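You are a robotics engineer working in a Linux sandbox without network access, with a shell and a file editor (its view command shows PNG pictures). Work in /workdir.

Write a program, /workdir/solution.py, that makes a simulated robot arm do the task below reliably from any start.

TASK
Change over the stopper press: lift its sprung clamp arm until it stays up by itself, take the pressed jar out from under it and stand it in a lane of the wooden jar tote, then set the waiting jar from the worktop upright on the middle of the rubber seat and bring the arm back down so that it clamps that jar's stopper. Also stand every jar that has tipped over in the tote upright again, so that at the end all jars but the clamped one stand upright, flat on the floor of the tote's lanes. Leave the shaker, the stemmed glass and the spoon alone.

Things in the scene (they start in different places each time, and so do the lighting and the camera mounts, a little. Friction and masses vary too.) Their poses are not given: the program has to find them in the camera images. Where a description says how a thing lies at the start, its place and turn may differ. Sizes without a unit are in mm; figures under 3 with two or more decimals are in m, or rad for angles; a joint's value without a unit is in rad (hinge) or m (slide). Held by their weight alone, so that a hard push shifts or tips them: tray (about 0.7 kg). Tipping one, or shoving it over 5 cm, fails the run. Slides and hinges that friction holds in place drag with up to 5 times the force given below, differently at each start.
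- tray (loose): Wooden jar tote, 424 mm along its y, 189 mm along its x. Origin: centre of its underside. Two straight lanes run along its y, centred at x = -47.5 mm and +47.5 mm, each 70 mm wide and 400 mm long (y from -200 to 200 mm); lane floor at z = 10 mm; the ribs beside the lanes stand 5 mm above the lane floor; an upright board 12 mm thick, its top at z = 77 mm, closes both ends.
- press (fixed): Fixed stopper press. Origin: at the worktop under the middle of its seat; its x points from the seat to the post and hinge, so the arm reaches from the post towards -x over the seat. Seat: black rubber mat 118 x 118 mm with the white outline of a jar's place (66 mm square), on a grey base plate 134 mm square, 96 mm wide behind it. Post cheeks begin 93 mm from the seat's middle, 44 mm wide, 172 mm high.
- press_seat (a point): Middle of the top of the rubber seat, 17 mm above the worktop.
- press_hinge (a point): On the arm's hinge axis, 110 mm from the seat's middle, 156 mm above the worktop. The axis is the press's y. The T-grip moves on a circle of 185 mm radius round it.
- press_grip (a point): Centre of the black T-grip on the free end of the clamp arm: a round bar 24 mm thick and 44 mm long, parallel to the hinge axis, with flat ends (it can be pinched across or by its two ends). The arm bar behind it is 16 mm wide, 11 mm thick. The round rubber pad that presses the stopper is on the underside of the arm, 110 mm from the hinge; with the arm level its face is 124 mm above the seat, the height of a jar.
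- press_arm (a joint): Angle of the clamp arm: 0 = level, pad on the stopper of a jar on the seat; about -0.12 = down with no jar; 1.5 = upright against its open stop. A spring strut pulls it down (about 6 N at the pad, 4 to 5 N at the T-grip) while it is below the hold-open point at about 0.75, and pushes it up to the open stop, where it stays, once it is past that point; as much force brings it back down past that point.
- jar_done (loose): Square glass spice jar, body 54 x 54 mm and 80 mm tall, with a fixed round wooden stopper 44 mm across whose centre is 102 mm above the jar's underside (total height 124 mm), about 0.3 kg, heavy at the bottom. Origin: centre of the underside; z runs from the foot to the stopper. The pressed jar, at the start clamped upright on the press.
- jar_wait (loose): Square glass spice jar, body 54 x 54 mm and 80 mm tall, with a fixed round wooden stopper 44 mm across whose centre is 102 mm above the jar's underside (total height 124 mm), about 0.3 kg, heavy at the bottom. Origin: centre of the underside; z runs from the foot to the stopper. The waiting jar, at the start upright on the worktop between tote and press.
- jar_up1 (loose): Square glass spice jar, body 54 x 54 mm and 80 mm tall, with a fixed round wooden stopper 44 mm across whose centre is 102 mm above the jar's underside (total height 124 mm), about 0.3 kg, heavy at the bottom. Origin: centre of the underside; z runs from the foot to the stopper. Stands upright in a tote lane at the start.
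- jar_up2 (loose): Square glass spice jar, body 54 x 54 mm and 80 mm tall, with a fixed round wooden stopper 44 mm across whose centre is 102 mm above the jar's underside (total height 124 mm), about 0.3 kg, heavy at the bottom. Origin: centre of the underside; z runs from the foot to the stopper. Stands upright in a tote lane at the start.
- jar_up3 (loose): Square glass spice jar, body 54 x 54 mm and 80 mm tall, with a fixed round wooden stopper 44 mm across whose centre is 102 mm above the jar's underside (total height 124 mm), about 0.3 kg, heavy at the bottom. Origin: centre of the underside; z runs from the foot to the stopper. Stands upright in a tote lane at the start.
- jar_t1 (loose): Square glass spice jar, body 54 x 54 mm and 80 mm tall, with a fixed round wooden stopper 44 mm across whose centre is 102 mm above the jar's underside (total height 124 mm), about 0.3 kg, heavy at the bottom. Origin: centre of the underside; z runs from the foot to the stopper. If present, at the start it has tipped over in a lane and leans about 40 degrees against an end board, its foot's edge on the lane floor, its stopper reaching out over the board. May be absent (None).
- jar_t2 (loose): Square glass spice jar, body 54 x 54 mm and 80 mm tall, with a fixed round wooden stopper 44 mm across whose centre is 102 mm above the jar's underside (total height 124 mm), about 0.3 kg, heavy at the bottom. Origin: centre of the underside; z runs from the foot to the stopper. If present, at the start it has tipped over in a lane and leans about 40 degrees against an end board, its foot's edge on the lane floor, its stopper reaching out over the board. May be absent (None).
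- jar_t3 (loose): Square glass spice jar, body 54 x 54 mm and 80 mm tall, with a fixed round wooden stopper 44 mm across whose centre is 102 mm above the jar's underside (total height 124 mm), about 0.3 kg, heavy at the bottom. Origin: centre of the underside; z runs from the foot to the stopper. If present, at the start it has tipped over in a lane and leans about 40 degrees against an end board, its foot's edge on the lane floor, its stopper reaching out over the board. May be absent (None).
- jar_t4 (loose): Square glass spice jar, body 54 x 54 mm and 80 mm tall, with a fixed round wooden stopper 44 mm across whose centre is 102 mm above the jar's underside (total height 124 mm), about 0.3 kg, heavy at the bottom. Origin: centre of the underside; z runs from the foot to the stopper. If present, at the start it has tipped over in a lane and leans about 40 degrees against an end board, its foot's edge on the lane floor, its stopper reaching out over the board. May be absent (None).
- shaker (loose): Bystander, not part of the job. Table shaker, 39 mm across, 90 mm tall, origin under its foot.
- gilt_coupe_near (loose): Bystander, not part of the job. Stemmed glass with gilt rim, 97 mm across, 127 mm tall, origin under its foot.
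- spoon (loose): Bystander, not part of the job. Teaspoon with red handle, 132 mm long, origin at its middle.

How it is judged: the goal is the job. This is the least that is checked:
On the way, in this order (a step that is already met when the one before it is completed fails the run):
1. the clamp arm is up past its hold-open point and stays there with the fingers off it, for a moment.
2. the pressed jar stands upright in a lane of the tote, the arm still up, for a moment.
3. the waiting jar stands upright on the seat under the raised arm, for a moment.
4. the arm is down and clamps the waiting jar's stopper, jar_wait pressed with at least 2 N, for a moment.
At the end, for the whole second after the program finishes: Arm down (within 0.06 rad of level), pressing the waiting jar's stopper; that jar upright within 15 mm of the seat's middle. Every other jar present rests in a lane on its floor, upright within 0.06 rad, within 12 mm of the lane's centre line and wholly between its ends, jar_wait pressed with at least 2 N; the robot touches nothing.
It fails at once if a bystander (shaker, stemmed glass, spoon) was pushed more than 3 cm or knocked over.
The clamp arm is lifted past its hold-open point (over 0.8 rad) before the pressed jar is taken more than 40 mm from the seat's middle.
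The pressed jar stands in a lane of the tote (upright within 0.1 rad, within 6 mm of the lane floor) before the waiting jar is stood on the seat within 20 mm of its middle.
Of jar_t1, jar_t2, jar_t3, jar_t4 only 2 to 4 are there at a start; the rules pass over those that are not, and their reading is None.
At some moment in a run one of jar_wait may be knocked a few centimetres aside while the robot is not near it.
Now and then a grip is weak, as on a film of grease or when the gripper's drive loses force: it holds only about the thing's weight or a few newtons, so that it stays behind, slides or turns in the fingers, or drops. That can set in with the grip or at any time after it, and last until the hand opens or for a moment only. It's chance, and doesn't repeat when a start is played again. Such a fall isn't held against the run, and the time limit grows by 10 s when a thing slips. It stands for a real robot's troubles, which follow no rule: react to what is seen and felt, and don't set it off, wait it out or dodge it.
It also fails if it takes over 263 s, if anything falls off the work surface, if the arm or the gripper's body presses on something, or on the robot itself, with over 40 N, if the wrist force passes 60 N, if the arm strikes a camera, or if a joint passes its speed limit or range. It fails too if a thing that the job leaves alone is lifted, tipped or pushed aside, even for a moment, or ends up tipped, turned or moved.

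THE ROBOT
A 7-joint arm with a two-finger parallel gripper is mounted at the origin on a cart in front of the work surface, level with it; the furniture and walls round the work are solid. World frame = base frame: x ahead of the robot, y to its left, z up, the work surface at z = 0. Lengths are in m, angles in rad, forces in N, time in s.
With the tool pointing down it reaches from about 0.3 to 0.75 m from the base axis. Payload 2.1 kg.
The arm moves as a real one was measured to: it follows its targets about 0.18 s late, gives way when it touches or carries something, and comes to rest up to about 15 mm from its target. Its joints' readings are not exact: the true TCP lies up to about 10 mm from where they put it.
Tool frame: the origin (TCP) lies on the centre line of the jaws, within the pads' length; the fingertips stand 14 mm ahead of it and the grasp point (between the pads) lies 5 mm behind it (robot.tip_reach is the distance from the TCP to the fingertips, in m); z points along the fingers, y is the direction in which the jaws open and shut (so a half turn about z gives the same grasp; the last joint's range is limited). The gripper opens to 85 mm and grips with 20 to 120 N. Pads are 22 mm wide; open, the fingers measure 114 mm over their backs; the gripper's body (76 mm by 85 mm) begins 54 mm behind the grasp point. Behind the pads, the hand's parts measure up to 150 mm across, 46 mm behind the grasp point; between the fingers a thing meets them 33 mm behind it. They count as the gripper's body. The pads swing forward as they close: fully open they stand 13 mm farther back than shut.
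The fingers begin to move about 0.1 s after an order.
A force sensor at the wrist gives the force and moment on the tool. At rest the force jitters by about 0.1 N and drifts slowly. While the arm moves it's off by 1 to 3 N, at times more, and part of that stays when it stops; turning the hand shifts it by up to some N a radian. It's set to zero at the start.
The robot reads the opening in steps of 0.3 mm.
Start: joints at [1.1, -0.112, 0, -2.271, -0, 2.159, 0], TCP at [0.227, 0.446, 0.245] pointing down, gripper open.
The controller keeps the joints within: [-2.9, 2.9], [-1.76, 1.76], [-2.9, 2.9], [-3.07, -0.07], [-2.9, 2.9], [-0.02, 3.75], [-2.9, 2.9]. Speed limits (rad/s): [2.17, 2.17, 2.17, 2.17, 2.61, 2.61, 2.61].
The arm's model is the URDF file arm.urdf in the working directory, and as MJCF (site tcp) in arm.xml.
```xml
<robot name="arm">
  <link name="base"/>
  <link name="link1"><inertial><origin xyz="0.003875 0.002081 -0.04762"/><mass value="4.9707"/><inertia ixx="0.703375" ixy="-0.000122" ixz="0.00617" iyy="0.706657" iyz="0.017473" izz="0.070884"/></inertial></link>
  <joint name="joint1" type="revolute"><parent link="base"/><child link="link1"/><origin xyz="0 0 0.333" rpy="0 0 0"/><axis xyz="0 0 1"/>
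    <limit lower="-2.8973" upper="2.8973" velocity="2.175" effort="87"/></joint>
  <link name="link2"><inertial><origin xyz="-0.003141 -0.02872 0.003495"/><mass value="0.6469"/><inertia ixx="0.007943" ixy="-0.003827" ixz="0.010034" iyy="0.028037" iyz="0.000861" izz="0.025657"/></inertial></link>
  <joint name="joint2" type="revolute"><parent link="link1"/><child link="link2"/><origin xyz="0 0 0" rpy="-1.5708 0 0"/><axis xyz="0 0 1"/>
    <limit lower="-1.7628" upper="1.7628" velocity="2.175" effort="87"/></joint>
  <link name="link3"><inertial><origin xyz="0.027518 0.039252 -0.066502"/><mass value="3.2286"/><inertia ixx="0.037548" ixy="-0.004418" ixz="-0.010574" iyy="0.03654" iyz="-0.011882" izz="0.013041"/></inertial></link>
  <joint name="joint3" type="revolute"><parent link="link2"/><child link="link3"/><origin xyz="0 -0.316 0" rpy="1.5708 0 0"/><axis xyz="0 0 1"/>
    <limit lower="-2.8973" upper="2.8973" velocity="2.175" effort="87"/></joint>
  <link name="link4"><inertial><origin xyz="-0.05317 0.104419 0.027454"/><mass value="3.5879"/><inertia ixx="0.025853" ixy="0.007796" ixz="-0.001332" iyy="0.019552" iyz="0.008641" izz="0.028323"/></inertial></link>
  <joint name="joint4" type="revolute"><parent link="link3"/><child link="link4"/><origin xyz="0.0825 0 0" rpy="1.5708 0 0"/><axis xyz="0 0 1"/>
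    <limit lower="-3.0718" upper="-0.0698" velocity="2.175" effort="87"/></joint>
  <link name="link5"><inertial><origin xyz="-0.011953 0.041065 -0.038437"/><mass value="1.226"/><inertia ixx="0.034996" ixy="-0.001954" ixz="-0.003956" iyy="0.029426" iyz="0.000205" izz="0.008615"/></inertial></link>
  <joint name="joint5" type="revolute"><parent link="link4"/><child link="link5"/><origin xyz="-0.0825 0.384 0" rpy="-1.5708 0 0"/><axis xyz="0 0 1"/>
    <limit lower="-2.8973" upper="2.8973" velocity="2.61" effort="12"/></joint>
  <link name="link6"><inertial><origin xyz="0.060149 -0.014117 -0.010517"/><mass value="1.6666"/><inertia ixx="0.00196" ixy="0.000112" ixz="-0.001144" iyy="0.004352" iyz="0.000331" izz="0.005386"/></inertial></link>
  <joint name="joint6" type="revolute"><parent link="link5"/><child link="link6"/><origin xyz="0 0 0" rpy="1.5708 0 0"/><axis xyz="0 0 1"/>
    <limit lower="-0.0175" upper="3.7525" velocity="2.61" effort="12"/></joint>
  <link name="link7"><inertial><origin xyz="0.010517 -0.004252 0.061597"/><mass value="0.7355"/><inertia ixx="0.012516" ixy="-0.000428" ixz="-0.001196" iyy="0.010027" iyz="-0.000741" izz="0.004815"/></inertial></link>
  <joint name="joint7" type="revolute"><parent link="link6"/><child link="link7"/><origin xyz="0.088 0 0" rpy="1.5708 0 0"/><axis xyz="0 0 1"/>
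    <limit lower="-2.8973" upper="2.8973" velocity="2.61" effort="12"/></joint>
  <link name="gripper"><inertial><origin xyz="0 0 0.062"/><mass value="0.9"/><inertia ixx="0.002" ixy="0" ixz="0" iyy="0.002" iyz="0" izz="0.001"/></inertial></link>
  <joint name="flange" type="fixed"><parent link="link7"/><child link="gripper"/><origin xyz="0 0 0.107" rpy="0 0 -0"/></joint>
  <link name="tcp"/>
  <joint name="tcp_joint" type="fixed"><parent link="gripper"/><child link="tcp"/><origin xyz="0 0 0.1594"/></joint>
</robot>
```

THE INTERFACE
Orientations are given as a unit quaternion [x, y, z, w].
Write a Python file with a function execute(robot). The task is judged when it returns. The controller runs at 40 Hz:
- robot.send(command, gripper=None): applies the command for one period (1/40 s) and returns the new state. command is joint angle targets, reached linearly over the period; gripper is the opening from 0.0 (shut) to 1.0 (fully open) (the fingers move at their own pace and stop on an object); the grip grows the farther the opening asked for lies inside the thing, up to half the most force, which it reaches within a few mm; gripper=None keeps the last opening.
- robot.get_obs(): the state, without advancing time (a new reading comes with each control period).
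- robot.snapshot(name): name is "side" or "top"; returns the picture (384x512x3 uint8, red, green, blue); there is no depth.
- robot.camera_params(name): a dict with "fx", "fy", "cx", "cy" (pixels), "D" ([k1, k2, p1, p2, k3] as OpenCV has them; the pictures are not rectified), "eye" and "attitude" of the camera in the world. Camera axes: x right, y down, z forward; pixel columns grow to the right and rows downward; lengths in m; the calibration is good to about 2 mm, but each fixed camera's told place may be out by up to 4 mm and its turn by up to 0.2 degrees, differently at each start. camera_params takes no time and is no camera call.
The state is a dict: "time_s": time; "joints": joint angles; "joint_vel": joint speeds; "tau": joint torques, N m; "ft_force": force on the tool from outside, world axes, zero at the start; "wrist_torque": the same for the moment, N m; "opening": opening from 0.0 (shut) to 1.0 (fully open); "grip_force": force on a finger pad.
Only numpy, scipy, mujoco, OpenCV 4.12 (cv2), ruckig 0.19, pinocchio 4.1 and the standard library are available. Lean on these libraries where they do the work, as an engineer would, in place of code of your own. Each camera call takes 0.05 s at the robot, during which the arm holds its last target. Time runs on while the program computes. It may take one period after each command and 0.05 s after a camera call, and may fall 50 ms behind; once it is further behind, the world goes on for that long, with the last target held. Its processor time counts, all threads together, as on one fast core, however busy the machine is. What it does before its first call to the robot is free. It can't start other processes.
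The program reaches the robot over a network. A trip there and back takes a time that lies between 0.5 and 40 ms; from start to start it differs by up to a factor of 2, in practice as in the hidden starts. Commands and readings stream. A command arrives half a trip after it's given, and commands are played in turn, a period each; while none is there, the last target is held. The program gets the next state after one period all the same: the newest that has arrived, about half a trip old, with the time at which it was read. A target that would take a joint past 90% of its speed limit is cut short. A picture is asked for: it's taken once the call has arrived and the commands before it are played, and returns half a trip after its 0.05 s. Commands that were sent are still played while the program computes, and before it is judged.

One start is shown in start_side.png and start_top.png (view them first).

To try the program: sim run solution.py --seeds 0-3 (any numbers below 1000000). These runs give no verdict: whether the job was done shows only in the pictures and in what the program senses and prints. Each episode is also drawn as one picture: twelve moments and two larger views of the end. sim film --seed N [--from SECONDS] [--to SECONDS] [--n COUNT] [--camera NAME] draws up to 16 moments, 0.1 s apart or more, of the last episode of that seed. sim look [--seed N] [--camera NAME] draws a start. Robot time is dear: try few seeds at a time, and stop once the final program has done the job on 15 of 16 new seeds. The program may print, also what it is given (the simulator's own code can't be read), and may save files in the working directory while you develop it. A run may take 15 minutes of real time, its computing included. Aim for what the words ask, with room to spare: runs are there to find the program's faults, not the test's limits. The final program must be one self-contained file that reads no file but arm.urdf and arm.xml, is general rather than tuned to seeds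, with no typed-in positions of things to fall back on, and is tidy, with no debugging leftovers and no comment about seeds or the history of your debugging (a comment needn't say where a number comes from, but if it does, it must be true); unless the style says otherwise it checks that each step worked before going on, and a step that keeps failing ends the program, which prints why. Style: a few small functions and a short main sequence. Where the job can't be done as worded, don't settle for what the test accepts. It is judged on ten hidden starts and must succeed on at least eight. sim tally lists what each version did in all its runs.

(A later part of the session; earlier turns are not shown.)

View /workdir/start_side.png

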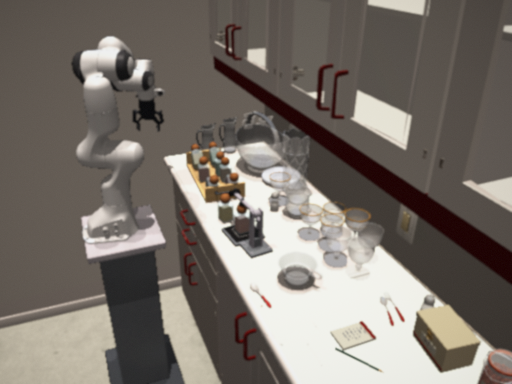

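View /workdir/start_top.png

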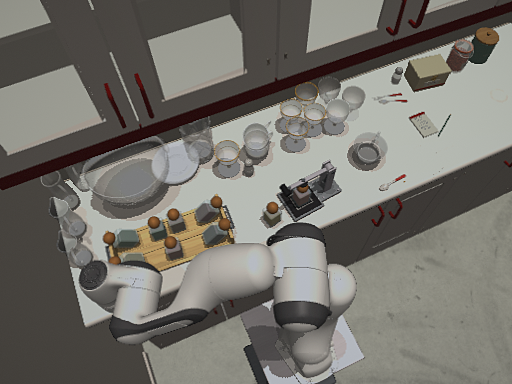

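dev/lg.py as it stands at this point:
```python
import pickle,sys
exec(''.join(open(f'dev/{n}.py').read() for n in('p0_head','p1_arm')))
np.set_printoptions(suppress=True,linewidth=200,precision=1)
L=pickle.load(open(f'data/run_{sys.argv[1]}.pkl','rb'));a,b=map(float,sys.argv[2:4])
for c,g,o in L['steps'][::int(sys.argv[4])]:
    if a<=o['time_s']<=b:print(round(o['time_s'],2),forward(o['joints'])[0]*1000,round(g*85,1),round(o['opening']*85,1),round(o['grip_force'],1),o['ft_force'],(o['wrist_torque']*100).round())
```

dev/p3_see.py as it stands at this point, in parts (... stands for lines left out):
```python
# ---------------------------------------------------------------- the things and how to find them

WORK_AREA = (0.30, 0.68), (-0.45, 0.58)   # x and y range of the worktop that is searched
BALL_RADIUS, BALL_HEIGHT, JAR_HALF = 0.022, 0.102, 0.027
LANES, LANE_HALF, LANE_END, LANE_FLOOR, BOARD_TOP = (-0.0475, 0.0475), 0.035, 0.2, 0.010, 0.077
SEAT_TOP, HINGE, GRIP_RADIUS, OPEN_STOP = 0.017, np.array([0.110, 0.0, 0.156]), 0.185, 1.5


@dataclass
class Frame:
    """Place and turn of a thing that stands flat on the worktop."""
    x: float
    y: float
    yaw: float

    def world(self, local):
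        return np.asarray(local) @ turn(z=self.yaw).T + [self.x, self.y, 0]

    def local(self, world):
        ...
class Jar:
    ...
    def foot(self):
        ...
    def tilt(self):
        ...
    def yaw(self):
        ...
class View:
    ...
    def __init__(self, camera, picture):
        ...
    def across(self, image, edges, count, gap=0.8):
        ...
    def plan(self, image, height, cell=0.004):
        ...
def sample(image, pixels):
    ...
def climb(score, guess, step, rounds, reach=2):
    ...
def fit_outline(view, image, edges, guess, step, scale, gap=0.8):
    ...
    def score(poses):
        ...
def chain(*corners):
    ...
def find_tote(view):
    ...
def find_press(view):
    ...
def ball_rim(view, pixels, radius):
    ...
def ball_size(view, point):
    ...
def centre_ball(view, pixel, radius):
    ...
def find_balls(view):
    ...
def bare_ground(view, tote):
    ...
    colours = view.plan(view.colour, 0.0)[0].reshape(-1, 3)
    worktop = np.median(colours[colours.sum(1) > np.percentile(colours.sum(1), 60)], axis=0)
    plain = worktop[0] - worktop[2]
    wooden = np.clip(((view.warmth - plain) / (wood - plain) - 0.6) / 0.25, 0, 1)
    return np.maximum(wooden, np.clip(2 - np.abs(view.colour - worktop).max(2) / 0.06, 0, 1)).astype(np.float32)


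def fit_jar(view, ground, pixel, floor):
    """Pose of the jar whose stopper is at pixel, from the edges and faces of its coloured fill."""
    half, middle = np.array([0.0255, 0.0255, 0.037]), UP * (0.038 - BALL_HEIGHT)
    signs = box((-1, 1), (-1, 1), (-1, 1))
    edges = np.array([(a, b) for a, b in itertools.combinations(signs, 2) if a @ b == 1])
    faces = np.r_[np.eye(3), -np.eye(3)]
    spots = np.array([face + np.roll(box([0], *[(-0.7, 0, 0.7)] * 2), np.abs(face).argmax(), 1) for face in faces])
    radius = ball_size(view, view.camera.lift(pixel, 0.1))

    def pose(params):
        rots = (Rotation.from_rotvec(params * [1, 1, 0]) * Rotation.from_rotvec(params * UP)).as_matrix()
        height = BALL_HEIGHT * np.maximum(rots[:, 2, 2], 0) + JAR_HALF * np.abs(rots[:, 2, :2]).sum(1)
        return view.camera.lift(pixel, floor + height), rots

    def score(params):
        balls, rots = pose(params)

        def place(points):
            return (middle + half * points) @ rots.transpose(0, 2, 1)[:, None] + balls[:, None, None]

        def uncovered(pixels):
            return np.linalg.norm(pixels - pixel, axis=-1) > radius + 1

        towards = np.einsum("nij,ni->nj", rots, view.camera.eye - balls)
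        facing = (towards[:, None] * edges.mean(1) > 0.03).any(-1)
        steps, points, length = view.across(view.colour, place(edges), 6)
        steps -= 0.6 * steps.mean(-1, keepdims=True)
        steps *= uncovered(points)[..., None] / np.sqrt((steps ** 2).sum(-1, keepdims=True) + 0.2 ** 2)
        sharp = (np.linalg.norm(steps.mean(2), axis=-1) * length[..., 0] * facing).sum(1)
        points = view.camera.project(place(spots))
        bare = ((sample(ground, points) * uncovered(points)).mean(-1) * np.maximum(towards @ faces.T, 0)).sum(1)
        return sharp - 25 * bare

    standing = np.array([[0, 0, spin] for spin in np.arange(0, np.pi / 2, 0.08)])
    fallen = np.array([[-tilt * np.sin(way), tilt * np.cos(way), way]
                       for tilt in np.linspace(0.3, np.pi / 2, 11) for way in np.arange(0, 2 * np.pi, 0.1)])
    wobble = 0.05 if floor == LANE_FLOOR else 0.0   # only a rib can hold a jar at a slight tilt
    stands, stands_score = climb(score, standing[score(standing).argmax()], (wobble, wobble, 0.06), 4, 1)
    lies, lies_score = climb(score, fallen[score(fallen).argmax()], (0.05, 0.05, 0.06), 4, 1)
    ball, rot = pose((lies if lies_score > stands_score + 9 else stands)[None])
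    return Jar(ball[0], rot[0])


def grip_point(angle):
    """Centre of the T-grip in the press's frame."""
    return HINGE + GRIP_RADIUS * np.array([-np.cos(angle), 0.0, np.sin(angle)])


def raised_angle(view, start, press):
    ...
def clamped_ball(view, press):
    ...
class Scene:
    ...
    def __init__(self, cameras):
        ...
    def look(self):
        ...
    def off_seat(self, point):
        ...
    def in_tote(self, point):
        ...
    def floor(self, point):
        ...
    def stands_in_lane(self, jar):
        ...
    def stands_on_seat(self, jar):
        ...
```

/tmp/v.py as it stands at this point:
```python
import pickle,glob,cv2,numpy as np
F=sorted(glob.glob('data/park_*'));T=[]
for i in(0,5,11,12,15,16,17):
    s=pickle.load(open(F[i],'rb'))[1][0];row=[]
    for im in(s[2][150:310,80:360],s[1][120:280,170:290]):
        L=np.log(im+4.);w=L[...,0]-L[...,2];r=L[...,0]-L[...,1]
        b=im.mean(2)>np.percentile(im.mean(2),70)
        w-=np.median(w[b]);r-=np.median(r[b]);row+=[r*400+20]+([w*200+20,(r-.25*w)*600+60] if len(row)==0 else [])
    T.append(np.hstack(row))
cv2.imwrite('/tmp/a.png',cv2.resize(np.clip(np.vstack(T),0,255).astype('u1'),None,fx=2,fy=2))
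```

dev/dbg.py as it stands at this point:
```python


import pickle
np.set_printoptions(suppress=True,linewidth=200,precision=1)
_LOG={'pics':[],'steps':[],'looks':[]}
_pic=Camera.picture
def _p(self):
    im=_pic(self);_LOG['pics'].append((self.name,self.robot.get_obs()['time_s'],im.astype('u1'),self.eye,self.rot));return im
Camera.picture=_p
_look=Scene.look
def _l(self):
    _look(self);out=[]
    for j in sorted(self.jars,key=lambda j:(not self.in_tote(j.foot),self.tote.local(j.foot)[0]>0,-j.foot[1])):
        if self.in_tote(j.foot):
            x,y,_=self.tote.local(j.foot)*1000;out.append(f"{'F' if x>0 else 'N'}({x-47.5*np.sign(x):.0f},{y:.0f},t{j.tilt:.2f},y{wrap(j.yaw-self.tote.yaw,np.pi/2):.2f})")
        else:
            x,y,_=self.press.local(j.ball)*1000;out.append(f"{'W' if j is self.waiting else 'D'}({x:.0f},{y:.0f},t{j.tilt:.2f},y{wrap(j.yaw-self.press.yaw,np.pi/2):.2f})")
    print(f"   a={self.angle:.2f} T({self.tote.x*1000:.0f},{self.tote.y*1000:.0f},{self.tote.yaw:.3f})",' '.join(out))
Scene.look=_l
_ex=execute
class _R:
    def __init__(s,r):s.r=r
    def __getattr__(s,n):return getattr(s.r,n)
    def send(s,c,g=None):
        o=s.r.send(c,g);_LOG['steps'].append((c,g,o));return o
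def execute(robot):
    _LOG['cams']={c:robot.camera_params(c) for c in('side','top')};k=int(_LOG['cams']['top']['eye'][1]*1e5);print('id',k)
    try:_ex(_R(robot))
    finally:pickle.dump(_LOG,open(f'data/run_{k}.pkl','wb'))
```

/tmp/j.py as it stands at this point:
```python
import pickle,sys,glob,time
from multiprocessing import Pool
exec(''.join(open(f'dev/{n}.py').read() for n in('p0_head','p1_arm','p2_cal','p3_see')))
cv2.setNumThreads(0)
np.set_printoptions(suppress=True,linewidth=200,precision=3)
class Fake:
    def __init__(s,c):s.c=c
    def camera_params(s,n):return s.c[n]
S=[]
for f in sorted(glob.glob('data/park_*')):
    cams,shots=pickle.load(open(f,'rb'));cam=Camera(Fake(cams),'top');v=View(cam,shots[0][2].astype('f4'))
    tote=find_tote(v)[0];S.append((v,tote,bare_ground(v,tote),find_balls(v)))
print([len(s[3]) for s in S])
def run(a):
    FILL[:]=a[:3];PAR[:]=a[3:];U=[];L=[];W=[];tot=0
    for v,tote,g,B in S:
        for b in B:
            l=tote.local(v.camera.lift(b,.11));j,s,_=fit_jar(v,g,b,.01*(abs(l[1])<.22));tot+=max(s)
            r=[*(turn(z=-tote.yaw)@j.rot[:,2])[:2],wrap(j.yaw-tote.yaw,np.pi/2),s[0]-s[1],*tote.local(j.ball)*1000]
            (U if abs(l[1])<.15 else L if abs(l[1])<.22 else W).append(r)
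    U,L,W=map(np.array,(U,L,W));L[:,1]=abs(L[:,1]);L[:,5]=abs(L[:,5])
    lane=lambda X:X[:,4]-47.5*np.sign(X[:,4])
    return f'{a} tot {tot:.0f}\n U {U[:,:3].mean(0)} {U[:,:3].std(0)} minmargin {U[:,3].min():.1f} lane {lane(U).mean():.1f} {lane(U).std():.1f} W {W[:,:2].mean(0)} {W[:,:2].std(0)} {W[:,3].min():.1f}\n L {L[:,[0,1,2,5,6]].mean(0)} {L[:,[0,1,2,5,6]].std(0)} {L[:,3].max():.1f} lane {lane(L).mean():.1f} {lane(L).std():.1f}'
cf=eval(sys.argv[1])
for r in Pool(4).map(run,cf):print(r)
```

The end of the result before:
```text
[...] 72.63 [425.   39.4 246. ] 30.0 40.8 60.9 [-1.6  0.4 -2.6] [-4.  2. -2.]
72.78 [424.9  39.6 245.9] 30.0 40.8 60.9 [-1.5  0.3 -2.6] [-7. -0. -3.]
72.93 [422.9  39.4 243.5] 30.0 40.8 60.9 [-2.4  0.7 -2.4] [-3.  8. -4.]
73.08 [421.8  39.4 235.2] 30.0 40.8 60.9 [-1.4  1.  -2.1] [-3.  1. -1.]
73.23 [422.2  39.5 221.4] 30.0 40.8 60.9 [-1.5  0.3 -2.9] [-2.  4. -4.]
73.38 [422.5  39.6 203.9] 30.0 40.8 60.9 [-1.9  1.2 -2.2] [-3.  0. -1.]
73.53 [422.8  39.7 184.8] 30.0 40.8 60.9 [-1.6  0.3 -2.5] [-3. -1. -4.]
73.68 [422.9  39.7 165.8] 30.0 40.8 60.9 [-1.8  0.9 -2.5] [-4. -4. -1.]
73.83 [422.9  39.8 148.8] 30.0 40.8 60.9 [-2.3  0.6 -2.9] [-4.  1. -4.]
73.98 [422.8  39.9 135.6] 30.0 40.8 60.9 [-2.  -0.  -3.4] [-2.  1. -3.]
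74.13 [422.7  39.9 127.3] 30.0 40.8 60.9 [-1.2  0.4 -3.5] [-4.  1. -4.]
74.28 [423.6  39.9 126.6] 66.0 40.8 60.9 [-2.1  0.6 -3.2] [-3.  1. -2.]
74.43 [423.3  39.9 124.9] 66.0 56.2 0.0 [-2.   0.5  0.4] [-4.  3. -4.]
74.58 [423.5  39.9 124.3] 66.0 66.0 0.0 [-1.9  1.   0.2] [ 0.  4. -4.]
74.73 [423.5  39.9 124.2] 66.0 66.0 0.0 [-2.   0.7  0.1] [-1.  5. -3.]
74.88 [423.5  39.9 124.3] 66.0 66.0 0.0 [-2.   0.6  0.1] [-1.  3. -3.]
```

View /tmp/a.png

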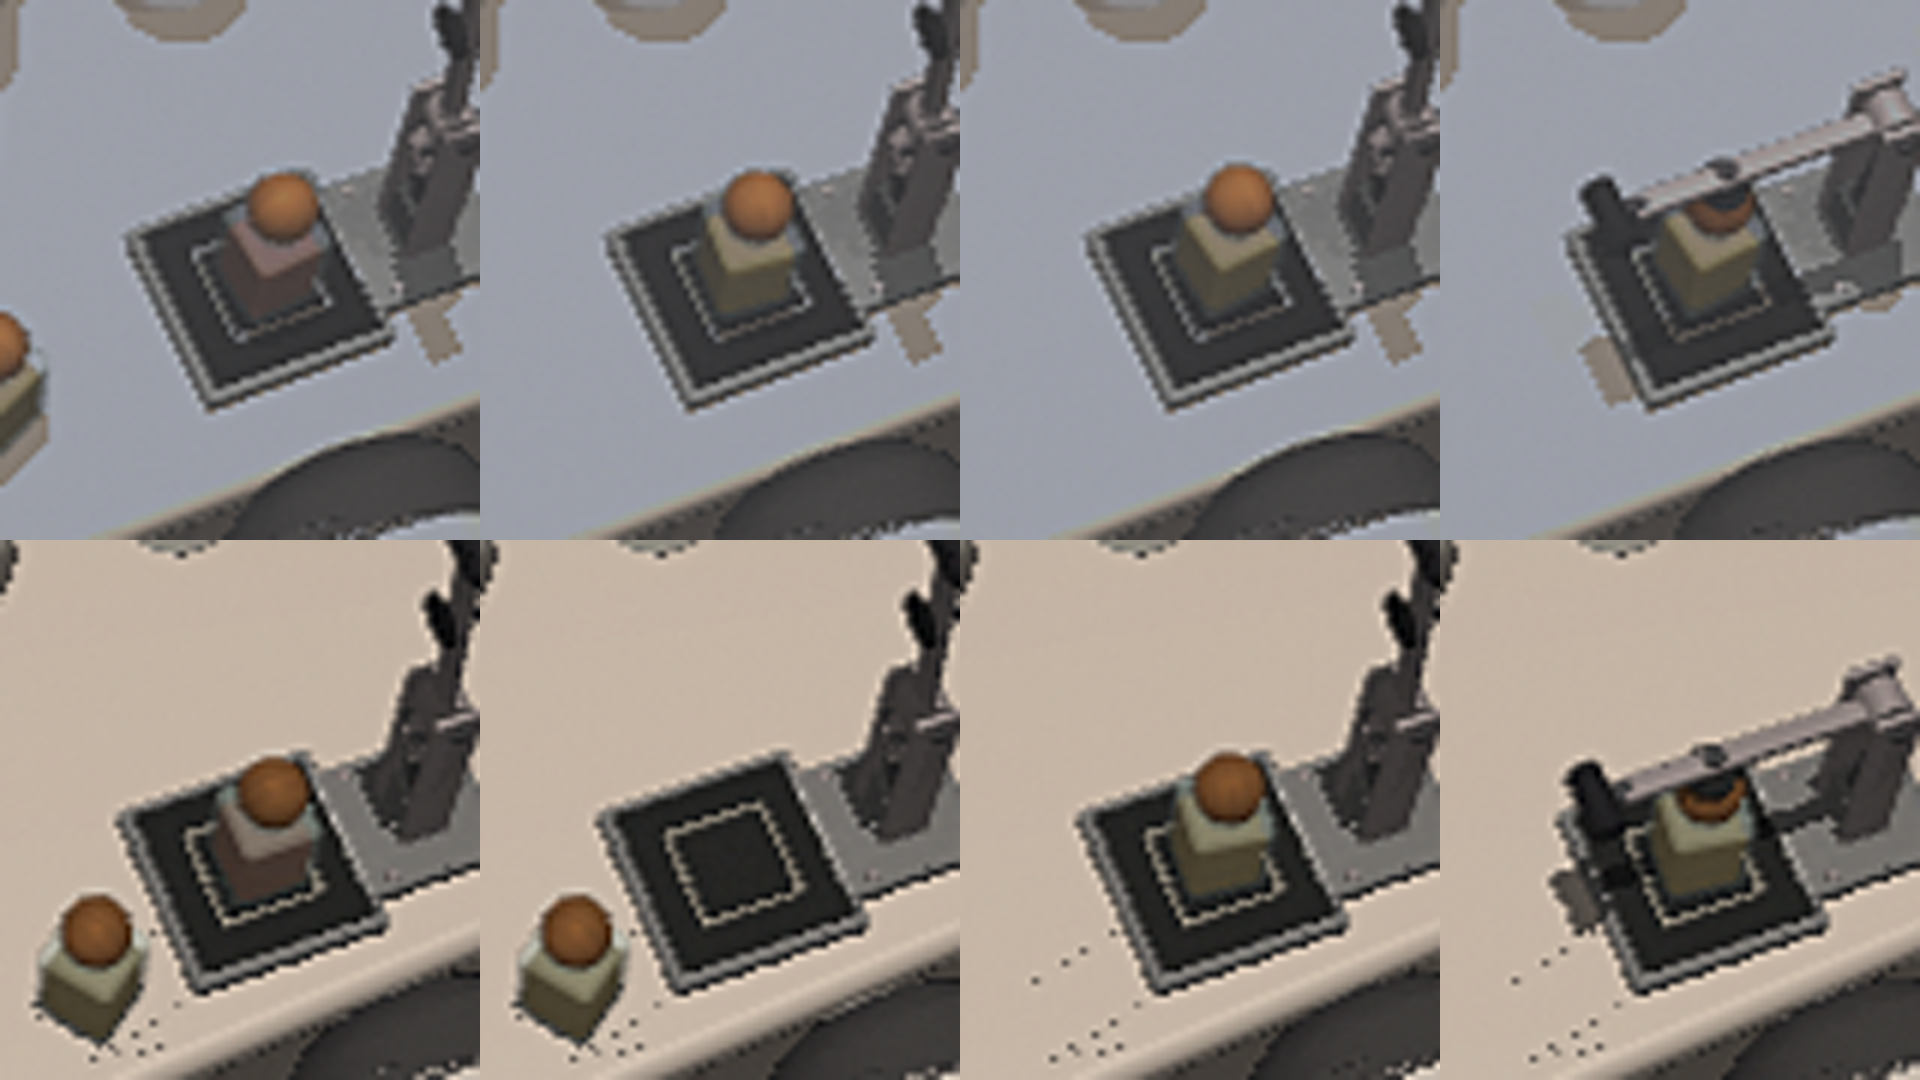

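```bash
cd /workdir; cat > /tmp/j2.py <<'E'
import pickle,sys,glob,time
from multiprocessing import Pool
src=''.join(open(f'dev/{n}.py').read() for n in('p0_head','p1_arm','p2_cal','p3_see'))
src=src.replace("np.array([0.0255, 0.0255, 0.037]), UP * (0.038 - BALL_HEIGHT)","np.array([F[0],F[0],(F[2]-F[1])/2]), UP * ((F[2]+F[1])/2 - BALL_HEIGHT)").replace("    lies, lies_score =","    return stands[2],stands_score\n    lies, lies_score =")
exec(src);F=[0,0,0]
cv2.setNumThreads(0)
np.set_printoptions(suppress=True,linewidth=200,precision=2)
class Fake:
    def __init__(s,c):s.c=c
    def camera_params(s,n):return s.c[n]
S=[]
for f in sorted(glob.glob('data/park_*')):
    cams,shots=pickle.load(open(f,'rb'));cam=Camera(Fake(cams),'top');v=View(cam,shots[0][2].astype('f4'));tote=find_tote(v)
    S+=[(v,bare_ground(v,tote),b,0.) for b in find_balls(v) if tote.local(cam.lift(b,.1))[1]<-.22]
for k,ii in((19664,(-6,-4,-2)),(20970,(-4,-2))):
    L=pickle.load(open(f'data/run_{k}.pkl','rb'));P=[p for p in L['pics'] if p[0]=='top'];cam=Camera(Fake(L['cams']),'top')
    for i in ii:
        v=View(cam,P[i][2].astype('f4'));S.append((v,bare_ground(v,find_tote(v)),max(find_balls(v),key=lambda p:p[0]),.017))
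def run(a):
    F[:]=a;r=np.array([fit_jar(*s) for s in S]);return a,r[:-5,1].mean(),r[-5:,1].mean(),r[:,0]%(np.pi/2)
R=Pool(4).map(run,[(w,b,t) for w in(.0215,.0225,.0235,.0245,.0255) for b in(.001,.004,.007,.01,.013) for t in(.06,.063,.066,.069,.072,.075)])
for k in(1,2):
    for r in sorted(R,key=lambda r:-r[k])[:5]:print(r)
print([r for r in R if r[0]==(.0255,.001,.075)])
E
OMP_NUM_THREADS=1 python /tmp/j2.py
```

```text
((0.0255, 0.001, 0.075), np.float64(52.35942241953465), np.float64(49.24935631952797), array([0.48, 0.59, 1.55, 0.99, 0.2 , 0.18, 1.47, 0.62, 1.32, 0.54, 0.76, 0.76, 0.39, 0.22, 0.62, 1.35, 0.29, 0.77, 1.45, 1.56, 0.04, 1.53, 0.02, 1.5 , 1.39]))
((0.0255, 0.004, 0.075), np.float64(51.858488394415346), np.float64(51.814948049011605), array([0.49, 0.59, 1.56, 0.99, 0.23, 0.18, 1.47, 0.62, 1.41, 0.54, 0.76, 0.76, 0.39, 0.23, 0.62, 1.35, 0.29, 0.72, 1.54, 1.56, 0.05, 1.53, 0.02, 0.02, 1.39]))
((0.0255, 0.001, 0.072), np.float64(51.7115419478733), np.float64(50.213962413335786), array([0.52, 0.62, 1.53, 0.99, 0.22, 0.19, 1.48, 0.61, 1.38, 0.36, 0.76, 0.73, 0.38, 0.19, 0.65, 1.35, 0.26, 0.76, 1.48, 1.54, 0.12, 1.53, 0.06, 1.49, 1.39]))
((0.0255, 0.004, 0.072), np.float64(51.28298080543796), np.float64(52.23999671882613), array([0.52, 0.63, 1.51, 0.99, 0.22, 0.19, 1.52, 0.61, 1.38, 0.36, 0.74, 0.73, 0.38, 0.17, 0.65, 1.35, 0.29, 0.76, 1.47, 1.54, 0.08, 1.54, 0.08, 0.01, 1.39]))
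((0.0245, 0.001, 0.072), np.float64(51.09231132063634), np.float64(49.114425887205265), array([0.46, 0.57, 1.56, 0.93, 0.25, 0.22, 1.52, 0.54, 1.38, 0.36, 0.8 , 0.72, 0.35, 0.25, 0.6 , 1.35, 0.31, 0.78, 1.49, 1.56, 0.07, 1.53, 0.07, 1.53, 1.42]))
((0.0255, 0.01, 0.072), np.float64(48.84695713168927), np.float64(55.09013036275154), array([0.45, 0.65, 1.53, 0.91, 0.22, 0.21, 1.47, 0.61, 1.39, 0.36, 0.73, 0.73, 0.4 , 0.17, 0.65, 1.35, 0.26, 0.76, 1.46, 1.54, 0.09, 1.48, 0.06, 1.56, 1.38]))
((0.0255, 0.01, 0.075), np.float64(49.41455911035324), np.float64(55.045919114767045), array([0.49, 0.59, 1.55, 0.92, 0.23, 0.22, 1.46, 0.61, 1.44, 0.39, 0.76, 0.76, 0.39, 0.23, 0.62, 1.35, 0.26, 0.72, 0.  , 1.55, 0.04, 1.47, 0.04, 0.  , 1.37]))
((0.0255, 0.013, 0.072), np.float64(47.56067527906487), np.float64(54.4792813259401), array([0.45, 0.62, 1.53, 1.  , 0.22, 0.19, 1.53, 0.49, 1.45, 0.34, 0.67, 0.73, 0.38, 0.19, 0.65, 1.36, 0.26, 0.76, 1.46, 1.54, 0.08, 1.53, 0.06, 1.5 , 1.39]))
((0.0255, 0.013, 0.075), np.float64(48.23059632017047), np.float64(54.3373237548279), array([0.49, 0.59, 1.53, 0.92, 0.23, 0.22, 1.47, 0.64, 1.46, 0.39, 0.66, 0.76, 0.39, 0.22, 0.62, 1.35, 0.28, 0.71, 1.44, 1.56, 0.04, 1.52, 0.04, 0.  , 1.37]))
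((0.0255, 0.01, 0.069), np.float64(47.184632344997176), np.float64(54.29083756381381), array([0.41, 0.49, 1.41, 0.97, 0.3 , 0.33, 1.54, 0.47, 1.38, 0.37, 0.75, 0.73, 0.39, 0.16, 0.68, 1.37, 0.26, 0.76, 1.5 , 1.54, 0.07, 1.44, 0.06, 1.41, 1.4 ]))
[((0.0255, 0.001, 0.075), np.float64(52.35942241953465), np.float64(49.24935631952797), array([0.48, 0.59, 1.55, 0.99, 0.2 , 0.18, 1.47, 0.62, 1.32, 0.54, 0.76, 0.76, 0.39, 0.22, 0.62, 1.35, 0.29, 0.77, 1.45, 1.56, 0.04, 1.53, 0.02, 1.5 , 1.39]))]
```

```bash
cd /workdir; sed -i 's/^exec(src);/exec(src.replace("place(edges), 6)","place(edges), 10, float(sys.argv[1]))").replace("+ 0.2 ** 2","+ float(sys.argv[2]) ** 2").replace("steps -= 0.6","steps -= float(sys.argv[3])").replace("25 * bare","0"));/; s/\[:5\]:print(r)/[:3]:print(r)/' /tmp/j2.py; for a in "0.5 1.0 0" "0.5 0.3 0.9"; do OMP_NUM_THREADS=1 python /tmp/j2.py $a | sed 's/np.float64//g'; done
python -c "
import pickle,glob,cv2,numpy as np
exec(''.join(open(f'dev/{n}.py').read() for n in('p0_head','p1_arm','p2_cal','p3_see')))
class Fake:
    def __init__(s,c):s.c=c
    def camera_params(s,n):return s.c[n]
T=[]
for f in sorted(glob.glob('data/park_*'))[:10]:
    cams,shots=pickle.load(open(f,'rb'));cam=Camera(Fake(cams),'top');v=View(cam,shots[0][2].astype('f4'));tote=find_tote(v)
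    b=max(find_balls(v),key=lambda p:p[0]);j=fit_jar(v,bare_ground(v,tote),b,0.);x,y=b.astype(int)-[15,9]
    im=cv2.resize(shots[0][2][y:y+32,x:x+30,::-1],None,fx=13,fy=13,interpolation=cv2.INTER_CUBIC)
    for w,z0,z1,c in((.0235,.008,.068,(0,255,0)),(.027,0,.08,(255,0,0))):
      for p in (cam.project(j.foot+box((-w,w),(-w,w),(z0,z1))@j.rot.T)-[x,y]+.5)*13: cv2.circle(im,p.astype(int),3,c,-1)
    T.append(im)
cv2.imwrite('/tmp/a.png',np.vstack([np.hstack(T[:5]),np.hstack(T[5:])]))"
```

View /tmp/a.png

```text
((0.0245, 0.001, 0.072), (31.21847682638429), (27.117956404397695), array([0.44, 0.52, 1.47, 0.89, 0.28, 0.18, 1.51, 0.5 , 1.4 , 0.37, 0.75, 0.69, 0.38, 0.3 , 0.64, 1.35, 0.29, 0.74, 1.49, 0.01, 0.07, 1.52, 0.09, 1.5 , 1.4 ]))
((0.0255, 0.001, 0.075), (31.02007975830785), (27.768301966040944), array([0.46, 0.53, 1.5 , 0.92, 0.28, 0.22, 1.51, 0.59, 1.34, 0.47, 0.73, 0.71, 0.41, 0.22, 0.66, 1.34, 0.29, 0.74, 1.5 , 1.56, 0.01, 1.51, 0.07, 1.54, 1.41]))
((0.0245, 0.001, 0.069), (30.990017715250918), (26.801980216545836), array([0.43, 0.52, 1.47, 0.89, 0.28, 0.2 , 1.49, 0.5 , 1.4 , 0.39, 0.73, 0.69, 0.45, 0.27, 0.65, 1.37, 0.28, 0.73, 1.5 , 0.03, 0.08, 1.54, 0.1 , 1.52, 1.4 ]))
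((0.0255, 0.007, 0.072), (29.570438155576102), (29.77965113017864), array([0.46, 0.52, 1.48, 0.92, 0.33, 0.22, 1.5 , 0.49, 1.32, 0.38, 0.76, 0.77, 0.4 , 0.3 , 0.66, 1.33, 0.31, 0.78, 1.51, 1.52, 0.08, 1.49, 0.08, 1.51, 1.39]))
((0.0255, 0.007, 0.075), (29.942779729624174), (29.15284846682682), array([0.44, 0.56, 1.5 , 0.92, 0.31, 0.23, 1.5 , 0.49, 1.32, 0.38, 0.71, 0.77, 0.4 , 0.17, 0.66, 1.34, 0.29, 0.75, 1.5 , 1.52, 0.01, 1.48, 0.05, 1.53, 1.39]))
((0.0255, 0.004, 0.072), (30.468696875200283), (29.14589749970839), array([0.46, 0.51, 1.51, 0.91, 0.29, 0.2 , 1.51, 0.49, 1.35, 0.38, 0.73, 0.75, 0.4 , 0.3 , 0.66, 1.33, 0.31, 0.78, 1.49, 0.01, 0.07, 1.53, 0.09, 1.5 , 1.38]))
[((0.0255, 0.001, 0.075), (31.02007975830785), (27.768301966040944), array([0.46, 0.53, 1.5 , 0.92, 0.28, 0.22, 1.51, 0.59, 1.34, 0.47, 0.73, 0.71, 0.41, 0.22, 0.66, 1.34, 0.29, 0.74, 1.5 , 1.56, 0.01, 1.51, 0.07, 1.54, 1.41]))]
((0.0215, 0.004, 0.063), (20.226679959371015), (20.69058527308826), array([0.45, 0.46, 1.56, 0.82, 0.31, 0.25, 1.51, 0.53, 1.39, 0.42, 0.7 , 0.72, 0.43, 0.29, 0.58, 1.38, 0.25, 0.73, 1.53, 0.01, 0.14, 1.43, 0.15, 1.5 , 1.36]))
((0.0215, 0.004, 0.066), (20.10202660249622), (20.101151696649882), array([0.45, 0.51, 1.55, 0.82, 0.33, 0.22, 1.51, 0.53, 1.38, 0.35, 0.67, 0.75, 0.43, 0.2 , 0.58, 1.34, 0.28, 0.74, 1.49, 0.01, 0.03, 1.42, 0.11, 1.51, 1.36]))
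((0.0215, 0.007, 0.063), (19.93586855778965), (19.560924154728443), array([0.44, 0.46, 0.  , 0.82, 0.31, 0.26, 1.52, 0.53, 1.38, 0.42, 0.7 , 0.74, 0.44, 0.28, 0.62, 1.34, 0.25, 0.75, 1.52, 1.56, 0.14, 1.43, 0.15, 1.48, 1.39]))
((0.0215, 0.001, 0.06), (18.917681289228177), (20.80579327332547), array([0.46, 0.45, 0.06, 0.83, 0.33, 0.22, 1.52, 0.52, 1.37, 0.39, 0.7 , 0.7 , 0.43, 0.29, 0.62, 1.41, 0.29, 0.72, 1.52, 0.05, 0.1 , 1.46, 0.17, 1.47, 1.45]))
((0.0215, 0.004, 0.06), (19.62717905199247), (20.77206776788828), array([0.45, 0.45, 1.56, 0.83, 0.33, 0.23, 1.53, 0.52, 1.37, 0.38, 0.7 , 0.73, 0.45, 0.29, 0.58, 1.35, 0.29, 0.77, 1.52, 0.01, 0.1 , 1.46, 0.12, 1.47, 1.4 ]))
((0.0215, 0.004, 0.063), (20.226679959371015), (20.69058527308826), array([0.45, 0.46, 1.56, 0.82, 0.31, 0.25, 1.51, 0.53, 1.39, 0.42, 0.7 , 0.72, 0.43, 0.29, 0.58, 1.38, 0.25, 0.73, 1.53, 0.01, 0.14, 1.43, 0.15, 1.5 , 1.36]))
[((0.0255, 0.001, 0.075), (16.36554621297907), (13.902623325805624), array([0.84, 0.53, 1.56, 0.88, 0.29, 0.22, 1.51, 0.56, 1.34, 0.35, 1.01, 0.73, 0.41, 0.23, 0.67, 1.37, 0.3 , 0.69, 1.49, 0.  , 0.01, 1.1 , 0.04, 1.48, 1.38]))]
```

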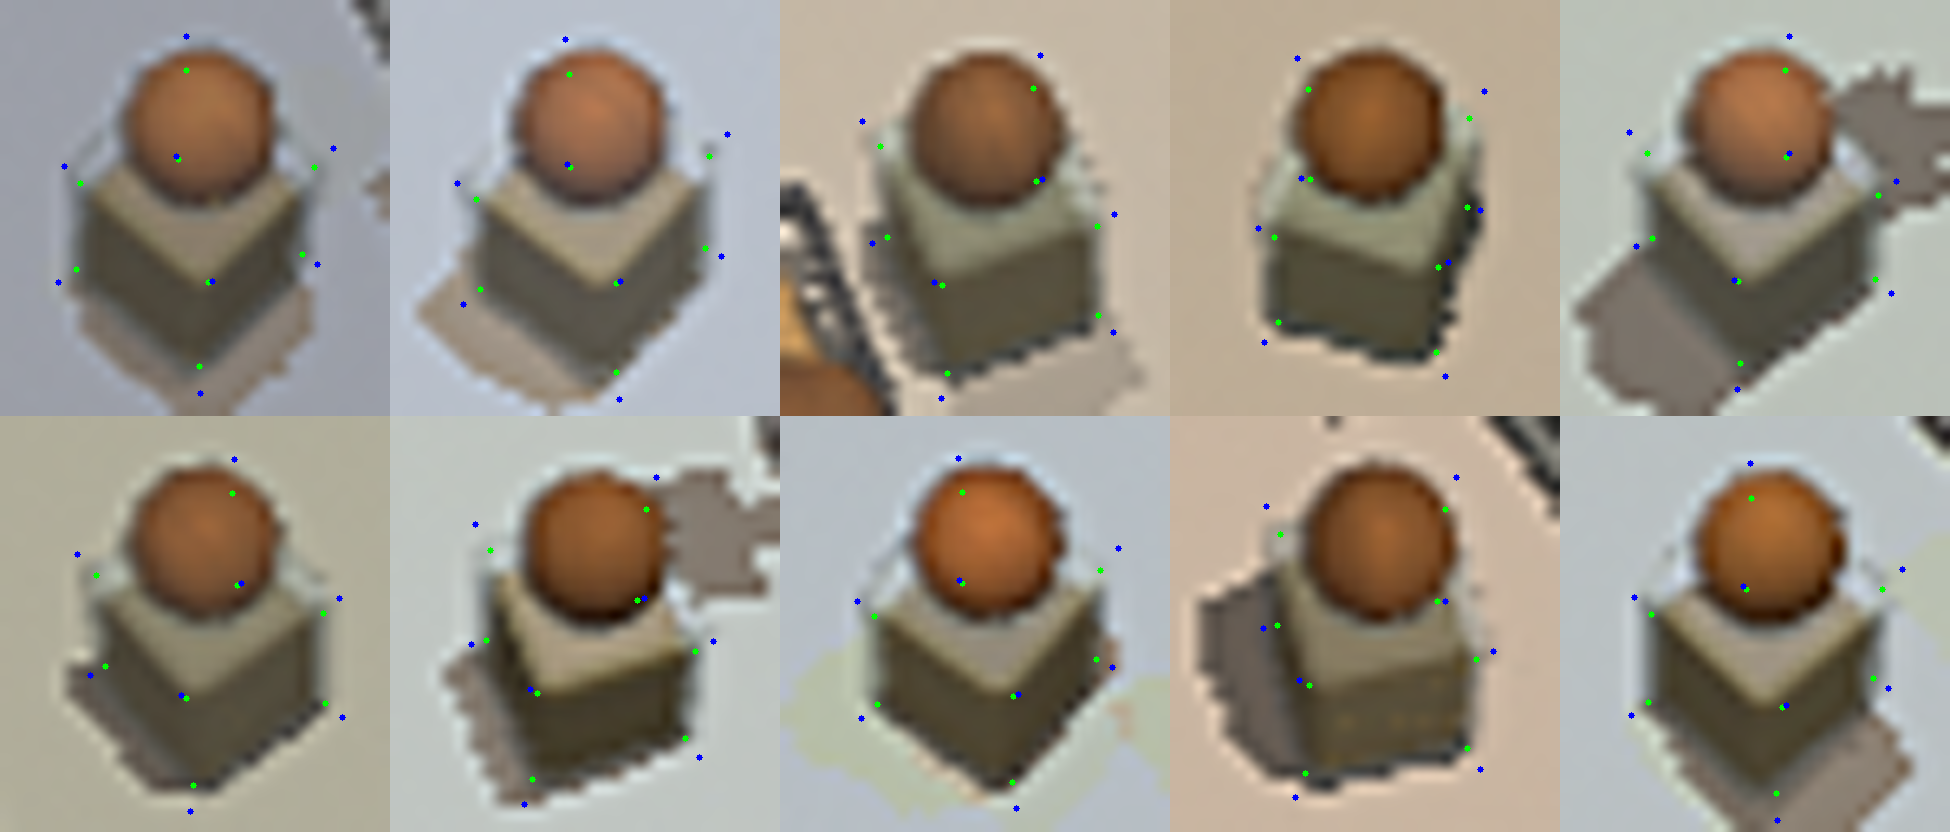

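```bash
cd /workdir; python - <<'E'
s=open('dev/p3_see.py').read()
a=s.index("def fit_jar");b=s.index("def grip_point")
s=s[:a]+'''def jar_match(view, ground, pixel, balls, rots):
    """How well jars with these stopper places and orientations explain the picture round the stopper at pixel."""
    radius = ball_size(view, balls[0])
    towards = np.einsum("nij,ni->nj", rots, view.camera.eye - balls)
    facing = (towards[:, None] * CUBE_EDGES.mean(1) > 0.03).any(-1)

    def place(points, half, bottom, top):
        local = points * [half, half, (top - bottom) / 2] + ((top + bottom) / 2 - BALL_HEIGHT) * UP
        return local @ rots.transpose(0, 2, 1)[:, None] + balls[:, None, None]

    def uncovered(pixels):
        return np.linalg.norm(pixels - pixel, axis=-1) > radius + 1

    score = 0
    for size, shade_share, weight in ((GLASS, PAR[0], 1.0), (FILL, PAR[1], PAR[2])):
        steps, points, length = view.across(view.colour, place(CUBE_EDGES, *size), 6, PAR[3])
        steps -= (1 - shade_share) * steps.mean(-1, keepdims=True)
        steps *= uncovered(points)[..., None] / np.sqrt((steps ** 2).sum(-1, keepdims=True) + PAR[4] ** 2)
        score += weight * (np.linalg.norm(steps.mean(2), axis=-1) * length[..., 0] * facing).sum(1)
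    points = view.camera.project(place(CUBE_SPOTS, *GLASS))
    bare = (sample(ground, points) * uncovered(points)).mean(-1)
    return score - 25 * (bare * np.maximum(towards @ CUBE_FACES.T, 0)).sum(1)


def fit_jar(view, ground, pixel, floor, level):
    """Pose of the jar whose stopper is at pixel. On level ground it can only stand upright or be far over."""
    def pose(params):
        rots = (Rotation.from_rotvec(params * [1, 1, 0]) * Rotation.from_rotvec(params * UP)).as_matrix()
        height = BALL_HEIGHT * np.maximum(rots[:, 2, 2], 0) + JAR_HALF * np.abs(rots[:, 2, :2]).sum(1)
        return view.camera.lift(pixel, floor + height), rots

    def score(params):
        return jar_match(view, ground, pixel, *pose(params))

    standing = np.array([[0, 0, spin] for spin in np.arange(0, np.pi / 2, 0.08)])
    fallen = np.array([[-tilt * np.sin(way), tilt * np.cos(way), way]
                       for tilt in np.arange(np.pi / 2, 0.65 if level else 0.25, -0.125) for way in np.arange(0, 2 * np.pi, 0.1)])
    wobble = 0.0 if level else 0.05
    stands, stands_score = climb(score, standing[score(standing).argmax()], (wobble, wobble, 0.06), 4, 1)
    lies, lies_score = climb(score, fallen[score(fallen).argmax()], (0.05, 0.05, 0.06), 4, 1)
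    ball, rot = pose((lies if lies_score > stands_score + 9 else stands)[None])
    return Jar(ball[0], rot[0])


'''+s[b:]
s=s.replace('''OPEN_STOP = 0.017, np.array([0.110, 0.0, 0.156]), 0.185, 1.5
''','''OPEN_STOP = 0.017, np.array([0.110, 0.0, 0.156]), 0.185, 1.5
GLASS, FILL = (0.0255, 0.001, 0.075), (0.0215, 0.004, 0.063)   # half width, bottom and top of a jar as they show
CUBE_FACES = np.r_[np.eye(3), -np.eye(3)]
CUBE_EDGES = np.array([(a, b) for a, b in itertools.combinations(box((-1, 1), (-1, 1), (-1, 1)), 2) if a @ b == 1])
CUBE_SPOTS = np.array([face + np.roll(box([0], (-0.7, 0, 0.7), (-0.7, 0, 0.7)), i, 1) for i, face in enumerate(CUBE_FACES)])
PAR=[.4,.1,1,.6,.3]
''')
open('dev/p3_see.py','w').write(s)
s=open('/tmp/j.py').read()
s=s.replace("exec(''.join(open(f'dev/{n}.py').read() for n in('p0_head','p1_arm','p2_cal','p3_see')))","exec(''.join(open(f'dev/{n}.py').read() for n in('p0_head','p1_arm','p2_cal','p3_see')).replace('return Jar(ball[0], rot[0])','return Jar(ball[0], rot[0]),(stands_score,lies_score),0'))")
s=s.replace("FILL[:]=a[:3];PAR[:]=a[3:]","PAR[:]=a").replace(".01*(abs(l[1])<.22))",".01*(abs(l[1])<.22),abs(l[1])>.22)").replace("{W[:,3].min():.1f}","{W[:,3].min():.1f} {((W[:,2]*100).round().astype(int))[:10]}")
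open('/tmp/j.py','w').write(s)
E
OMP_NUM_THREADS=1 python /tmp/j.py "[(a,b,c,g,s) for a,b in((.4,.1),(.4,.4),(.15,.15)) for c in(1,2) for g,s in((.6,.3),(.7,.15))]+[(.4,.1,0,.8,.2)]"
```

```text
Traceback (most recent call last):
  File "/tmp/j.py", line 12, in <module>
    tote=find_tote(v)[0];S.append((v,tote,bare_ground(v,tote),find_balls(v)))
         ~~~~~~~~~~~~^^^
TypeError: 'Frame' object is not subscriptable
```

```bash
cd /workdir; sed -i 's/find_tote(v)\[0\]/find_tote(v)/' /tmp/j.py; OMP_NUM_THREADS=1 python /tmp/j.py "[(a,b,c,g,s) for a,b in((.4,.1),(.4,.4),(.15,.15)) for c in(1,2) for g,s in((.6,.3),(.7,.15))]+[(.4,.1,0,.8,.2)]"
```

```text
[6, 8, 8, 6, 6, 6, 8, 7, 8, 6, 6, 7, 6, 6, 6, 7, 7, 7, 6, 8]
(0.4, 0.1, 1, 0.6, 0.3) tot 9467
 U [0.013 0.006 0.004] [0.015 0.024 0.046] minmargin 3.4 lane -0.6 1.9 W [0. 0.] [0. 0.] 17.7 [ 51  68   5 -59  31  32   0  55 -28  39]
 L [  0.03    0.728  -0.007 196.912  99.861] [0.026 0.04  0.064 1.893 3.392] -26.6 lane 0.3 2.2
(0.4, 0.1, 1, 0.7, 0.15) tot 14592
 U [ 0.016  0.007 -0.001] [0.011 0.027 0.052] minmargin 1.1 lane -0.6 1.9 W [0. 0.] [0. 0.] 27.2 [ 51  68   4 -59  31  31  -1  58 -25  39]
 L [  0.026   0.726  -0.014 196.895 100.046] [0.019 0.038 0.052 1.877 3.005] -41.3 lane 0.2 2.1
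(0.4, 0.1, 2, 0.6, 0.3) tot 12606
 U [0.025 0.011 0.001] [0.013 0.035 0.057] minmargin 6.4 lane -0.8 1.9 W [0. 0.] [0. 0.] 25.8 [ 51  68   3 -62  31  32   0  55 -26  37]
 L [  0.059   0.753  -0.012 197.311  97.342] [0.029 0.046 0.074 2.225 5.948] -28.5 lane 1.4 3.1
(0.4, 0.1, 2, 0.7, 0.15) tot 20088
 U [ 0.025  0.008 -0.001] [0.011 0.033 0.063] minmargin 5.6 lane -0.8 1.8 W [0. 0.] [0. 0.] 40.2 [ 51  68   3 -62  31  31  -1  55 -25  39]
 L [  0.055   0.749  -0.019 197.257  97.779] [0.032 0.047 0.065 2.207 5.872] -58.8 lane 1.2 3.1
(0.4, 0.4, 1, 0.6, 0.3) tot 11171
 U [0.01  0.004 0.   ] [0.012 0.022 0.05 ] minmargin 6.6 lane -0.5 1.9 W [0. 0.] [0. 0.] 13.8 [ 51  68   5 -62  31  32   0  55 -26  38]
 L [  0.025   0.724  -0.009 196.865 100.212] [0.027 0.045 0.072 1.939 3.819] -31.0 lane 0.1 2.3
(0.4, 0.4, 1, 0.7, 0.15) tot 16422
 U [0.015 0.004 0.002] [0.011 0.023 0.057] minmargin 2.4 lane -0.6 1.9 W [0. 0.] [0. 0.] 17.9 [ 51  68   5 -59  31  33  -1  55 -26  39]
 L [  0.026   0.724  -0.011 196.897 100.032] [0.025 0.041 0.062 1.923 3.552] -47.6 lane 0.2 2.2
(0.4, 0.4, 2, 0.6, 0.3) tot 15966
 U [ 0.021  0.01  -0.005] [0.015 0.029 0.054] minmargin -7.2 lane -0.8 1.9 W [0. 0.] [0. 0.] 16.5 [ 51  68   5 -62  31  33   0  55 -25  37]
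 L [  0.052   0.751  -0.012 197.323  97.261] [0.034 0.049 0.091 2.221 6.104] -37.2 lane 1.5 3.2
(0.4, 0.4, 2, 0.7, 0.15) tot 23630
 U [ 0.022  0.007 -0.006] [0.015 0.027 0.064] minmargin -2.4 lane -0.7 1.9 W [0. 0.] [0. 0.] 22.3 [ 51  63   5 -62  33  33  -1  55 -26  39]
 L [  0.041   0.74   -0.012 197.09   98.663] [0.027 0.044 0.074 1.977 3.928] -56.3 lane 0.8 2.3
(0.15, 0.15, 1, 0.6, 0.3) tot 8202
 U [0.01  0.004 0.006] [0.013 0.023 0.05 ] minmargin 9.0 lane -0.6 1.9 W [0. 0.] [0. 0.] 13.3 [ 51  68   5 -62  31  32   0  55 -26  36]
 L [  0.017   0.714  -0.009 196.743 101.208] [0.017 0.037 0.062 1.837 2.87 ] -26.8 lane -0.3 2.2
(0.15, 0.15, 1, 0.7, 0.15) tot 13677
 U [ 0.015  0.006 -0.001] [0.011 0.022 0.05 ] minmargin 11.1 lane -0.6 1.9 W [0. 0.] [0. 0.] 21.9 [ 51  63   4 -61  33  33   0  55 -25  37]
 L [  0.026   0.723  -0.016 196.971  99.931] [0.035 0.047 0.061 2.281 5.785] -40.6 lane 0.3 3.1
(0.15, 0.15, 2, 0.6, 0.3) tot 11537
 U [ 0.023  0.016 -0.008] [0.013 0.029 0.053] minmargin 7.6 lane -0.8 1.8 W [0. 0.] [0. 0.] 19.2 [ 51  68   5 -62  31  32   0  55 -25  28]
 L [  0.049   0.747  -0.012 197.176  98.126] [0.02  0.04  0.081 1.942 3.629] -31.9 lane 1.1 2.3
(0.15, 0.15, 2, 0.7, 0.15) tot 19440
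 U [ 0.022  0.009 -0.005] [0.011 0.032 0.059] minmargin 9.8 lane -0.8 1.8 W [0. 0.] [0. 0.] 32.8 [ 51  59   3 -62  37  33   4  55 -25  37]
 L [  0.042   0.738  -0.011 197.067  98.944] [0.022 0.041 0.066 1.951 3.685] -60.9 lane 0.7 2.3
(0.4, 0.1, 0, 0.8, 0.2) tot 9180
 U [-0.001 -0.001  0.003] [0.011 0.012 0.046] minmargin 3.3 lane -0.4 1.9 W [0. 0.] [0. 0.] 12.1 [ 51  68   3 -49  28  27  -3  59 -32  48]
 L [ -0.008   0.69   -0.008 196.421 103.152] [0.011 0.034 0.039 1.753 2.384] -29.3 lane -1.2 2.1
```

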